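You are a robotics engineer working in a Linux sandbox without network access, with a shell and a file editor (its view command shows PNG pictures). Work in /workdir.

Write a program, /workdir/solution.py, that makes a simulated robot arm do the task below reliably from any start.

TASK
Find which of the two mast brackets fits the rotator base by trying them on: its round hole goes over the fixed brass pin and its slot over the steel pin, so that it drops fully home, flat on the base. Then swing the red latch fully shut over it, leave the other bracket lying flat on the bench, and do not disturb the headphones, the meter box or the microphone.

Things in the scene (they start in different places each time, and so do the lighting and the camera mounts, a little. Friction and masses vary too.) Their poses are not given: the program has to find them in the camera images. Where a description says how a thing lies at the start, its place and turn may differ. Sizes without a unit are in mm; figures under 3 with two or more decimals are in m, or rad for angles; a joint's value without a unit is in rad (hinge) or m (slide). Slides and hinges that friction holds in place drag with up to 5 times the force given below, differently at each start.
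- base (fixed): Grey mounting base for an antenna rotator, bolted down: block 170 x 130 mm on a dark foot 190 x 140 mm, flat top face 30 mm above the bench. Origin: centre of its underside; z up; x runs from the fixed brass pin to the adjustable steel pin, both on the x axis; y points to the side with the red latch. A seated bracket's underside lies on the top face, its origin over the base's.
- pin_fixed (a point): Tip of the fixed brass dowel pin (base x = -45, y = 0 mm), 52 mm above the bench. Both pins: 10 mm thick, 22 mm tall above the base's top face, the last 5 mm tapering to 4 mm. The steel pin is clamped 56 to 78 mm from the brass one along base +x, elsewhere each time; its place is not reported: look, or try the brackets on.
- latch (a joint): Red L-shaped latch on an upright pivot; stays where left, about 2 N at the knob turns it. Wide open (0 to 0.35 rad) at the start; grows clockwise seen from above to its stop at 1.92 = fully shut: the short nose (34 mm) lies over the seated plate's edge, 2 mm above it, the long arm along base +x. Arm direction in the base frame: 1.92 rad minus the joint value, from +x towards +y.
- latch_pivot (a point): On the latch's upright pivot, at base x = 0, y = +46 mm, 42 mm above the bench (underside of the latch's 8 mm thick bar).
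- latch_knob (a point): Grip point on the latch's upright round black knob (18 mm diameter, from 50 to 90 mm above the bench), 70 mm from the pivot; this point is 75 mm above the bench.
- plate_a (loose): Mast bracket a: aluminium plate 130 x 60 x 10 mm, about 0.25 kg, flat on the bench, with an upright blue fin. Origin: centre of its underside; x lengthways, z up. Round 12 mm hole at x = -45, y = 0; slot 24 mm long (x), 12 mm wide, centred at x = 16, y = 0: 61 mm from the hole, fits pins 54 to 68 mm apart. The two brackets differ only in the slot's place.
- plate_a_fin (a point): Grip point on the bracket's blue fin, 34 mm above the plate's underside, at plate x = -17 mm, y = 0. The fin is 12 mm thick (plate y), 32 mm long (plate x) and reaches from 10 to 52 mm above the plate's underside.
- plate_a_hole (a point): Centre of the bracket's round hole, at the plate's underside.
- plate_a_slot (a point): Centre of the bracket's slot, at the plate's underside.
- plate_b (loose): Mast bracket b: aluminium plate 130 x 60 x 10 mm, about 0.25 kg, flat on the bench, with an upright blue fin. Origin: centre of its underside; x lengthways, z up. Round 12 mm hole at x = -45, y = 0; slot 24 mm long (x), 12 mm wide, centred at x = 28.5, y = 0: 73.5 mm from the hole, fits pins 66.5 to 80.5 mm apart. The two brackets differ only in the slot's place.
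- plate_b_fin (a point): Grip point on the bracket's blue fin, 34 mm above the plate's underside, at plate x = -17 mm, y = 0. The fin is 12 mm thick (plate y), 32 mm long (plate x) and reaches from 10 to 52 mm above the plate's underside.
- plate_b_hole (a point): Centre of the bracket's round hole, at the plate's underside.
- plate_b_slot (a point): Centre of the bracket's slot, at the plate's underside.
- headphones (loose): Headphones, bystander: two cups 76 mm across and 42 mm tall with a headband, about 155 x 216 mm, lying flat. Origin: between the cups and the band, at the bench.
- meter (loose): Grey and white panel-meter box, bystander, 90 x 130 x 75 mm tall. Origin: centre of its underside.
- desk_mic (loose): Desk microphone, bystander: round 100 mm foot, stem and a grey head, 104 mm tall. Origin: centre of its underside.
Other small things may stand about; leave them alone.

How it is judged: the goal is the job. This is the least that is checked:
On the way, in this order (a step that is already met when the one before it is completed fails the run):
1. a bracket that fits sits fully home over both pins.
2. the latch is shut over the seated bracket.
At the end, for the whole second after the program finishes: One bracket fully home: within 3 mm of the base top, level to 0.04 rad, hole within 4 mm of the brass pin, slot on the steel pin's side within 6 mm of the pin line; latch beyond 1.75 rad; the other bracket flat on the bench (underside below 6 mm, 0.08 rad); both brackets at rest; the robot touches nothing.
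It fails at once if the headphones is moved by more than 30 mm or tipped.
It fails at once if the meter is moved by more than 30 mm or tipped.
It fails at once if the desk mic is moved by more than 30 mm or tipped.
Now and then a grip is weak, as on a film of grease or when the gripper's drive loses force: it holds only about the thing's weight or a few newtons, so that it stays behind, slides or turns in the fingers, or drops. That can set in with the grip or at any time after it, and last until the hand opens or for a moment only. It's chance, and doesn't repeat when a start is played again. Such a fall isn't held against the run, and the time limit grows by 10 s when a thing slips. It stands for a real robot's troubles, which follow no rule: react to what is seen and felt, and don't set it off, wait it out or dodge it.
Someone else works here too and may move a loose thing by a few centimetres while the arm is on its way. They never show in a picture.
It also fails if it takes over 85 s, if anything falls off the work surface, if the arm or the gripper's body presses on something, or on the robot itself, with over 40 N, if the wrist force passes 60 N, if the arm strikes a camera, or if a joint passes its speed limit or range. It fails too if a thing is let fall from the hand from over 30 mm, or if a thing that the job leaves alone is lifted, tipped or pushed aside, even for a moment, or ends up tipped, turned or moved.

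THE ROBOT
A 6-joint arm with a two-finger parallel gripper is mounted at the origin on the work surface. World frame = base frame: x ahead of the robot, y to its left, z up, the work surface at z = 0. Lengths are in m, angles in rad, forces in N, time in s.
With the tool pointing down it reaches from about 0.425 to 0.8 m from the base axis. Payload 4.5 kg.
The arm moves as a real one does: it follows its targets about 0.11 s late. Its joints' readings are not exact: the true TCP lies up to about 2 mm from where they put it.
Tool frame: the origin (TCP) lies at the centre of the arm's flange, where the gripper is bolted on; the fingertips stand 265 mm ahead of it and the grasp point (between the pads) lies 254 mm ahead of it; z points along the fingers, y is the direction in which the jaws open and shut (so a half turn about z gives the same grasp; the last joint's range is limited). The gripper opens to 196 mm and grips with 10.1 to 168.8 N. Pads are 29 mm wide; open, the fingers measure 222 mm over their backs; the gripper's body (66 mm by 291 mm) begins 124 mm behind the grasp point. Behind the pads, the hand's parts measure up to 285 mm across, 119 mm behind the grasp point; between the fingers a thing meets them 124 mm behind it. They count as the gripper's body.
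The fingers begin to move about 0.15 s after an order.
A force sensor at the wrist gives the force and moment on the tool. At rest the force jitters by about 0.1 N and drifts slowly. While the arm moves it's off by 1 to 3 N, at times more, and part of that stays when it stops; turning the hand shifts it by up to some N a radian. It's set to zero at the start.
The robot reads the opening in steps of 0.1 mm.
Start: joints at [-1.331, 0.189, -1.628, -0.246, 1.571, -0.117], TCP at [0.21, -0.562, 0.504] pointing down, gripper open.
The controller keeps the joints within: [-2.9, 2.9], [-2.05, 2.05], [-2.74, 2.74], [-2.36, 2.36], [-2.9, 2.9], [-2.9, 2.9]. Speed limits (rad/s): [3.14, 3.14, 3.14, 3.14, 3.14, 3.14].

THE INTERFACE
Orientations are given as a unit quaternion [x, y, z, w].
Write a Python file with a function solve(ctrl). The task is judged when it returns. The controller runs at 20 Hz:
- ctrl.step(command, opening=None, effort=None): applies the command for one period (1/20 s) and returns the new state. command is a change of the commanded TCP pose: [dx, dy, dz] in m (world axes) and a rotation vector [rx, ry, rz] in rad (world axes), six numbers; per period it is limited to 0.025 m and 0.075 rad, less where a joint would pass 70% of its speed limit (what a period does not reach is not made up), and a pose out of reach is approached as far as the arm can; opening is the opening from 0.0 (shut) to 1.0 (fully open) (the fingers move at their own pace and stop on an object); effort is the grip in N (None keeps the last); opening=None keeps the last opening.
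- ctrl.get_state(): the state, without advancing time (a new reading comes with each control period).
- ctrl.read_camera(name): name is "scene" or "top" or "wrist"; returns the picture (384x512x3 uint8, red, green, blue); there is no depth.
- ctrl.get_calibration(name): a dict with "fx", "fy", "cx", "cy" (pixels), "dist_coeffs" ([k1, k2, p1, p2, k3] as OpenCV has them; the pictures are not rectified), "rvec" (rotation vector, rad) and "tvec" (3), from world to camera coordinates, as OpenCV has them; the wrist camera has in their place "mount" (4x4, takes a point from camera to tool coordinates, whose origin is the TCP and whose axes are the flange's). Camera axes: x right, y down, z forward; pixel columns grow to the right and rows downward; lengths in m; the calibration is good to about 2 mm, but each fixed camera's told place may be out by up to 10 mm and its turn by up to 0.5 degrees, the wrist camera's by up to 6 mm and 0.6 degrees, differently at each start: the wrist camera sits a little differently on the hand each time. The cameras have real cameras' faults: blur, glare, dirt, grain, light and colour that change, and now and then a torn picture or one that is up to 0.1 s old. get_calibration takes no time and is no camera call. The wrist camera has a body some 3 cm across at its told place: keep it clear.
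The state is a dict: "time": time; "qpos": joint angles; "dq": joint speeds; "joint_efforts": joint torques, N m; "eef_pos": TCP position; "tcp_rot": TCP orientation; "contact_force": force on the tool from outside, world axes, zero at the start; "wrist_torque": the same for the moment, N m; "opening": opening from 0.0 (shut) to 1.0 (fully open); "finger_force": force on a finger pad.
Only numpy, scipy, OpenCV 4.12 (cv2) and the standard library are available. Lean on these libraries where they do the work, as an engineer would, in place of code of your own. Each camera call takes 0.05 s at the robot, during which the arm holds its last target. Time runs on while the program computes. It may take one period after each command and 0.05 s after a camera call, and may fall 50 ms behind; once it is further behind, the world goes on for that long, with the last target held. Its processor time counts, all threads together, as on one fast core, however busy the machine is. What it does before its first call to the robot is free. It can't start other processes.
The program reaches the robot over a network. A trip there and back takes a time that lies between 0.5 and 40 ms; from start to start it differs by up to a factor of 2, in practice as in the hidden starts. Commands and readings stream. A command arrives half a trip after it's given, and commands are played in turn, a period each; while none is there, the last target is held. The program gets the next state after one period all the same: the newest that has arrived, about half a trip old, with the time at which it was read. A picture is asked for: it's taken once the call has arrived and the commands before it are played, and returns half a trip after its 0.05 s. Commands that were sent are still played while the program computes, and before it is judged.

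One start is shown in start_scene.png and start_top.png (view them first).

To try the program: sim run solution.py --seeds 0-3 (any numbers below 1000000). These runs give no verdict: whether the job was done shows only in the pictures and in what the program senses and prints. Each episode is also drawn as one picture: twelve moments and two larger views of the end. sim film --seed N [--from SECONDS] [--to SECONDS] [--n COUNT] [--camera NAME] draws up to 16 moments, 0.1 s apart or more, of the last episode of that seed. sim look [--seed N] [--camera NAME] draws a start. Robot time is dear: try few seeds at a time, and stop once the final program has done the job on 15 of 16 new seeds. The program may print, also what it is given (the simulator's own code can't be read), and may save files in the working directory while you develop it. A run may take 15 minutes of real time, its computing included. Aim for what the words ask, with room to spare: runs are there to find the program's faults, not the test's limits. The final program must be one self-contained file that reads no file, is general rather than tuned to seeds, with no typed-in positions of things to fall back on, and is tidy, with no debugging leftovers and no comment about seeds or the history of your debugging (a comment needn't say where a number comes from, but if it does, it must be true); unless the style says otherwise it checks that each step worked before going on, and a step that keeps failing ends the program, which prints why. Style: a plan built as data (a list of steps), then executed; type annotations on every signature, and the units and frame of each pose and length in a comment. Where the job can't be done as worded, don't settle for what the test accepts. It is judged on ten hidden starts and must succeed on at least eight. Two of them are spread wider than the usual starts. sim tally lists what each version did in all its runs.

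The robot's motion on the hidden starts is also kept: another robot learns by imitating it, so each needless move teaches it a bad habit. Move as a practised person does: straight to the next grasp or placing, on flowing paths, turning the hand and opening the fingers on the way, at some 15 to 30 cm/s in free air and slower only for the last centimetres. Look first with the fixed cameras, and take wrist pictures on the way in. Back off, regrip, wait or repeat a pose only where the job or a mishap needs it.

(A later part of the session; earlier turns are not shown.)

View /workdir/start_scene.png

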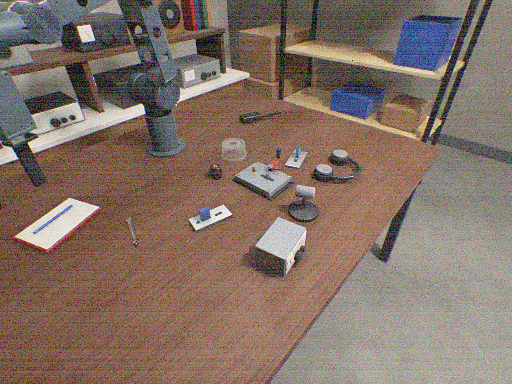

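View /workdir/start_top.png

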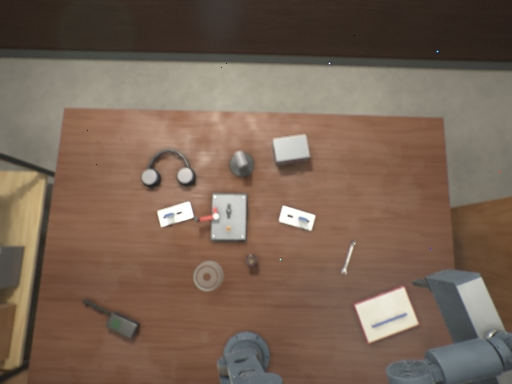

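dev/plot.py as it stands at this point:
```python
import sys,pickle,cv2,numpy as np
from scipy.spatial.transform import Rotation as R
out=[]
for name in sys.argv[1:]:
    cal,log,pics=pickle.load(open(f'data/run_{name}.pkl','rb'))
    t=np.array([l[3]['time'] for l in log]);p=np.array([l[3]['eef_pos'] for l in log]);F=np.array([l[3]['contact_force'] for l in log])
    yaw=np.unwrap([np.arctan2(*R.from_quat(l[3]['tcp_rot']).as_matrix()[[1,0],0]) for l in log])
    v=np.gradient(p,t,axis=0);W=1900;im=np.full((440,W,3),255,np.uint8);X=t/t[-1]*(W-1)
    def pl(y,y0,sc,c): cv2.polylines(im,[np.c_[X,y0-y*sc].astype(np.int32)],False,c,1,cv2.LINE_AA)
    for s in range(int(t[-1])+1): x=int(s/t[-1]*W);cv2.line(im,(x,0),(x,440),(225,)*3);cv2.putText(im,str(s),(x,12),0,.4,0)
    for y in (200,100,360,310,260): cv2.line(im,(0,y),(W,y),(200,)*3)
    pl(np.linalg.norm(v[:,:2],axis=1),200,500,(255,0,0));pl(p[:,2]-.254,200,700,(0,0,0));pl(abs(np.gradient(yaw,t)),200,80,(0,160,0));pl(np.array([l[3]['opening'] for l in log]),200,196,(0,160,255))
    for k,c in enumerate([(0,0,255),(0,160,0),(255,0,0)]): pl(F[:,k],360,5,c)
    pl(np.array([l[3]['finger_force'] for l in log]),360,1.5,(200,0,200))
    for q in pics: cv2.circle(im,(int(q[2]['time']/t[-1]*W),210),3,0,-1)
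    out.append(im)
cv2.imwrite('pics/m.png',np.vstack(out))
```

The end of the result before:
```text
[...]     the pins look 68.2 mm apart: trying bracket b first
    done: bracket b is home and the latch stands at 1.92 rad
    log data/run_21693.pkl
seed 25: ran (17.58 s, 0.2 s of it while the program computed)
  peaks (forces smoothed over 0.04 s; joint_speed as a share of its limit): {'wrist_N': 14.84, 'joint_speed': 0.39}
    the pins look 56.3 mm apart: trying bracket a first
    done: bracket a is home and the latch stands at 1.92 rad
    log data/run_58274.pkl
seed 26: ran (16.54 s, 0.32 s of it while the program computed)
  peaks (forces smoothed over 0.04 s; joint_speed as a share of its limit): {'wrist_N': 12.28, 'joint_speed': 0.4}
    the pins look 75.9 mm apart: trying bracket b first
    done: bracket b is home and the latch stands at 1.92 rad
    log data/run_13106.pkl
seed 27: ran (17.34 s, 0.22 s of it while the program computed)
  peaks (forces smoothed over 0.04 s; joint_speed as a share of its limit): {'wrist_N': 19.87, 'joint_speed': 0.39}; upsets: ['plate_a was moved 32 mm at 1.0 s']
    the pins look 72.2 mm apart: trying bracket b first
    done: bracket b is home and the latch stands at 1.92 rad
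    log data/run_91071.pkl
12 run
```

```bash
cd /workdir; awk '/^seed 17:/,/log data/' data/out1.txt; awk '/^seed 24:/,/log data/' data/out1.txt; grep "seat_error" data/out1.txt; python3 dev/plot.py 21153 21693 35928 91071; sim tally
```

View /workdir/pics/m.png

```text
seed 17: ran (19.7 s, 0.6 s of it while the program computed)
  peaks (forces smoothed over 0.04 s; joint_speed as a share of its limit): {'wrist_N': 24.94, 'joint_speed': 0.39}
  printed:
    0.00 > survey h 249.0 gh 34.0 latch 0.00 twist -0.12
    the pins look 62.0 mm apart: trying bracket a first
    0.11 > pick h 249.0 gh 34.0 latch 0.14 twist -0.12
      4.21 pick48 [374.2 331.3  10.7] rpy [ 0.    -0.     0.788] sup 0.80 sp [0.6 1.3 4.9] z 156 dr 0.314
      4.46 pick48 [373.1 331.4  -3.5] rpy [-0.    -0.     0.764] sup 0.74 sp [0.5 0.2 8.4] z 126 dr 0.196
      4.72 pick48 [373.4 331.9   5.2] rpy [ 0.    -0.     0.757] sup 1.00 sp [0.5 0.4 5.4] z 85 dr 0.023
      5.52 measure_grip58 [-0.4  0.4 -1.4] rpy [-0.     0.001 -0.004] sup 0.77 sp [0.2 0.3 4.9] z 35 dr 0.001
    5.52 > carry h 36.8 gh 36.8 latch 0.14 twist -0.18
    5.9 s, carry: the bracket slipped out of the fingers
    5.92 > find bracket h 68.5 gh 36.8 latch 0.14 twist -0.18
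      FOUND (array([373.5, 331.8,   2.6]), array([0.01, 0.01, 0.75]), np.float64(0.94))
      7.17 find_bracket48 [373.3 331.4  -4.6] rpy [ 0.    -0.     0.753] sup 1.00 sp [0.2 0.1 3.1] z 160 dr 0.003
      7.17 find_bracket74 [528.3  26.7   2. ] rpy [ 0.    0.   -0.11] sup 0.56 sp [ 2.2  4.3 15.6] z 160 dr 0.003
    7.17 > clear latch h 160.9 gh 36.8 latch 0.14 twist -0.19
    7.17 > pick h 160.9 gh 36.8 latch 0.14 twist -0.19
      7.54 pick48 [373.3 331.4  -4.2] rpy [ 0.    -0.     0.753] sup 1.00 sp [0.2 0.1 3.1] z 158 dr 0.000
      7.80 pick48 [372.6 331.    4.5] rpy [ 0.    -0.     0.753] sup 1.00 sp [0.2 0.1 3.3] z 136 dr 0.120
      8.05 pick48 [372.6 331.  -21.8] rpy [ 0.    -0.     0.753] sup 1.00 sp [0.3 0.2 5.1] z 98 dr 0.093
      8.90 measure_grip58 [0.4 0.1 0.1] rpy [ 0.    -0.001 -0.004] sup 0.81 sp [0.2 0.2 4.6] z 35 dr 0.001
    8.90 > carry h 36.4 gh 36.4 latch 0.14 twist -0.17
      9.36 measure_grip58 [-1.2  0.3 -1.7] rpy [ 0.    -0.104 -0.005] sup 0.97 sp [0.7 0.2 4.4] z 90 dr 0.001
      9.81 measure_grip58 [-0.6  0.4 -0.1] rpy [-0.     0.01  -0.008] sup 0.94 sp [1.1 0.2 4.6] z 150 dr 0.136
      10.96 measure_grip58 [-0.6 -0.  -3.6] rpy [ 0.     0.    -0.008] sup 0.94 sp [1.1 0.3 4.8] z 149 dr 0.300
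      10.96 carry74 [545.6  -1.3  -2.6] rpy [-0.    -0.    -0.116] sup 0.77 sp [0.2 0.6 3. ] z 149 dr 0.300
      11.17 measure_grip58 [-1.   1.3  3. ] rpy [ 0.    -0.016 -0.007] sup 0.73 sp [1.3 0.4 6.7] z 137 dr 0.184
      11.17 carry74 [546.2   1.3   3.5] rpy [-0.    -0.    -0.122] sup 0.97 sp [0.3 0.4 2.7] z 137 dr 0.184
      11.37 measure_grip58 [ 1.   0.2 -1.1] rpy [-0.     0.049 -0.008] sup 0.79 sp [1.3 0.3 6. ] z 113 dr 0.096
      11.37 carry74 [546.6   0.5  -1.2] rpy [-0.    -0.    -0.113] sup 0.96 sp [0.4 0.1 2. ] z 113 dr 0.096
      11.57 measure_grip58 [ 0.8  0.3 -0.9] rpy [-0.     0.047 -0.007] sup 0.88 sp [1.2 0.3 5.3] z 96 dr 0.002
      11.57 carry74 [546.5   0.6  -1.9] rpy [-0.   -0.   -0.11] sup 0.96 sp [0.4 0.1 2. ] z 96 dr 0.002
    11.67 > try on h 96.6 gh 36.4 latch 0.14 twist -0.02
    13.37 > reach knob h 72.0 gh 36.4 latch 0.14 twist -0.02
      13.72 reach_knob74 [546.7   0.5  -1.3] rpy [-0.    -0.    -0.109] sup 0.96 sp [0.4 0.1 2.4] z 103 dr 0.002
      13.72 seat_error70 [546.6   0.   29.4] rpy [ 0.     0.004 -0.107] sup 0.84 sp [0.3 0.1 3.3] z 103 dr 0.002
      latch [ 0.14 73.88]
    15.78 > shut latch h 78.4 gh 36.4 latch 0.14 twist -1.59
    17.68 > withdraw h 78.2 gh 36.4 latch 1.90 twist 0.03
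      18.27 withdraw74 [545.7   1.5  -1.6] rpy [ 0.    -0.    -0.112] sup 0.92 sp [1.4 0.6 4. ] z 128 dr 0.000
      latch [ 1.92 72.4 ]
    done: bracket a is home and the latch stands at 1.92 rad
    log data/run_21153.pkl
seed 24: ran (13.97 s, 0.33 s of it while the program computed)
  peaks (forces smoothed over 0.04 s; joint_speed as a share of its limit): {'wrist_N': 33.21, 'joint_speed': 0.4}; upsets: ['plate_a was moved 35 mm at 9.2 s']
  printed:
    0.00 > survey h 249.0 gh 34.0 latch 0.00 twist -0.12
    the pins look 68.2 mm apart: trying bracket b first
    0.10 > pick h 249.0 gh 34.0 latch 0.22 twist -0.12
      1.88 pick48 [ 476.2 -233.4   16.7] rpy [ 0.    -0.    -0.246] sup 0.94 sp [0.3 1.4 4.4] z 157 dr 0.319
      2.13 pick48 [ 478.2 -227.2   -7.4] rpy [ 0.    -0.    -0.247] sup 0.85 sp [0.3 0.2 5. ] z 127 dr 0.220
      2.38 pick48 [ 478.9 -227.5    5.9] rpy [-0.     0.    -0.253] sup 1.00 sp [0.5 0.3 5.7] z 94 dr 0.066
      3.23 measure_grip58 [-0.6  5.2 -3.8] rpy [-0.     0.001 -0.001] sup 1.00 sp [0.2 0.2 4.4] z 36 dr 0.001
    3.23 > carry h 37.2 gh 37.2 latch 0.22 twist -0.33
      3.68 measure_grip58 [-1.4  0.  -2.7] rpy [ 0.    -0.041 -0.002] sup 1.00 sp [0.9 0.2 4.7] z 91 dr 0.001
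      4.14 measure_grip58 [-1.3  0.1 -1.7] rpy [-0.    -0.04   0.003] sup 1.00 sp [1.  0.3 4.8] z 150 dr 0.129
      4.64 measure_grip58 [ 0.9 -0.8 -3. ] rpy [0.    0.007 0.001] sup 0.34 sp [2.2 0.9 8.3] z 149 dr 0.292
      4.64 carry74 [590.7 -90.2   6.6] rpy [ 0.    -0.     0.002] sup 0.61 sp [0.2 0.4 3.5] z 149 dr 0.292
      4.90 measure_grip58 [-1.2 -0.2 -1. ] rpy [-0.    -0.055  0.   ] sup 0.18 sp [ 1.8  0.9 14.2] z 135 dr 0.153
      4.90 carry74 [590.8 -89.2   2.6] rpy [ 0.    -0.     0.011] sup 0.93 sp [0.2 0.2 2. ] z 135 dr 0.153
      5.10 measure_grip58 [-1.1  0.  -2.5] rpy [ 0.    -0.007 -0.003] sup 0.35 sp [ 1.7  0.6 11.5] z 113 dr 0.101
      5.10 carry74 [590.7 -89.2   0.7] rpy [ 0.   -0.    0.01] sup 0.96 sp [0.4 0.1 2.3] z 113 dr 0.101
      5.30 measure_grip58 [-0.3 -0.4 -3.8] rpy [-0.    -0.006  0.   ] sup 0.38 sp [1.6 0.4 9.6] z 104 dr 0.034
      5.30 carry74 [590.2 -89.4  -0.2] rpy [ 0.    -0.     0.007] sup 0.94 sp [0.5 0.1 2.4] z 104 dr 0.034
      5.51 measure_grip58 [-0.2 -0.4 -3.9] rpy [-0.    -0.011  0.003] sup 0.59 sp [1.5 0.4 9.4] z 95 dr 0.043
      5.51 carry74 [596.  -89.4   0.1] rpy [-0.    -0.     0.008] sup 0.98 sp [0.4 0.1 2.1] z 95 dr 0.043
      5.76 measure_grip58 [-0.5 -0.5 -3.9] rpy [-0.    -0.03   0.006] sup 0.65 sp [1.4 0.4 8.2] z 93 dr 0.022
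      5.76 carry74 [590.1 -89.7   0. ] rpy [ 0.    -0.     0.007] sup 0.94 sp [0.4 0.1 2.4] z 93 dr 0.022
      6.01 measure_grip58 [-0.4 -0.5 -4. ] rpy [-0.    -0.029  0.007] sup 0.62 sp [1.4 0.4 8.1] z 93 dr 0.018
      6.01 carry74 [589.9 -89.7  -0. ] rpy [ 0.    -0.     0.009] sup 0.94 sp [0.4 0.1 2.3] z 93 dr 0.018
    6.06 > try on h 93.4 gh 37.2 latch 0.22 twist -0.28
    7.76 > reach knob h 67.0 gh 37.2 latch 0.22 twist -0.29
      8.11 reach_knob74 [590.  -89.7   0.7] rpy [ 0.    -0.     0.006] sup 0.89 sp [0.4 0.1 2.6] z 99 dr 0.002
      8.11 seat_error70 [590.8 -90.7  32.7] rpy [0.    0.022 0.022] sup 0.62 sp [0.4 0.1 4.9] z 99 dr 0.002
      latch [ 0.68 14.53]
    10.16 > shut latch h 77.1 gh 37.2 latch 0.22 twist -1.79
    12.06 > withdraw h 76.8 gh 37.2 latch 1.92 twist -0.19
      12.67 withdraw74 [591.6 -88.    2.5] rpy [ 0.    -0.     0.007] sup 0.96 sp [1.4 0.6 4.2] z 127 dr 0.000
      latch [ 1.92 12.63]
    done: bracket b is home and the latch stands at 1.92 rad
    log data/run_21693.pkl
      9.17 seat_error70 [569.8  18.1  31.8] rpy [-0.     0.005 -0.124] sup 0.85 sp [0.2 0.1 3.3] z 106 dr 0.001
      13.72 seat_error70 [546.6   0.   29.4] rpy [ 0.     0.004 -0.107] sup 0.84 sp [0.3 0.1 3.3] z 103 dr 0.002
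      10.57 seat_error70 [539.7  94.7  39.8] rpy [-0.     0.013 -0.344] sup 0.93 sp [0.2 0.1 3.8] z 106 dr 0.001
      10.82 seat_error70 [513.9  39.   34.4] rpy [ 0.     0.033 -0.346] sup 0.88 sp [0.3 0.1 3.7] z 107 dr 0.002
      8.19 seat_error70 [533.7  36.6  29. ] rpy [0.    0.031 0.018] sup 0.84 sp [0.3 0.1 3.4] z 106 dr 0.002
      8.12 seat_error70 [596.   18.5  38.6] rpy [-0.     0.045 -0.34 ] sup 0.93 sp [0.2 0.2 4.4] z 106 dr 0.002
      9.17 seat_error70 [562.9  85.2  37.2] rpy [0.    0.009 0.13 ] sup 0.84 sp [0.2 0.2 4.5] z 98 dr 0.001
      9.57 seat_error70 [522.9  46.9  40.9] rpy [ 0.    -0.021 -0.325] sup 0.69 sp [0.5 0.2 5.4] z 106 dr 0.002
      8.11 seat_error70 [590.8 -90.7  32.7] rpy [0.    0.022 0.022] sup 0.62 sp [0.4 0.1 4.9] z 99 dr 0.002
      11.33 seat_error70 [525.1  14.3  35.2] rpy [-0.    -0.024 -0.104] sup 0.83 sp [0.4 0.2 4.8] z 106 dr 0.001
      10.29 seat_error70 [580.6  18.1  31. ] rpy [0.    0.015 0.161] sup 0.93 sp [0.2 0.1 3.3] z 106 dr 0.001
      11.48 seat_error70 [515.6  10.5  29.1] rpy [ 0.    -0.05  -0.146] sup 0.95 sp [0.3 0.1 3.6] z 98 dr 0.001
version 1, dev/probe0.py: 1 runs, on seeds 0; peak wrist force 0 N, highest fall 0 mm, largest shift of a thing to be left alone 0 mm
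version 2, dev/probe1.py: 1 runs, on seeds 0; peak wrist force 5 N, highest fall 0 mm, largest shift of a thing to be left alone 0 mm
version 3, dev/try0.py: 1 runs, on seeds 3; peak wrist force 43 N, highest fall 0 mm, largest shift of a thing to be left alone 0 mm
version 4, dev/try.py: 3 runs, on seeds 0-2; peak wrist force 21 N, highest fall 0 mm, largest shift of a thing to be left alone 0 mm
version 5, dev/try.py: 4 runs, on seeds 0,4-6; peak wrist force 23 N, highest fall 0 mm, largest shift of a thing to be left alone 0 mm
version 6, dev/try.py: 3 runs, on seeds 4,7,10; peak wrist force 0 N, highest fall 0 mm, largest shift of a thing to be left alone 0 mm
version 7, dev/try.py: 3 runs, on seeds 4,7,10; peak wrist force 33 N, highest fall 0 mm, largest shift of a thing to be left alone 0 mm
version 8, dev/try.py: 4 runs, on seeds 12-15; peak wrist force 69 N, highest fall 64 mm, largest shift of a thing to be left alone 0 mm
version 9, dev/try.py: 12 runs, on seeds 16-27; peak wrist force 33 N, highest fall 1 mm, largest shift of a thing to be left alone 0 mm
The program as it stands hasn't run.
```

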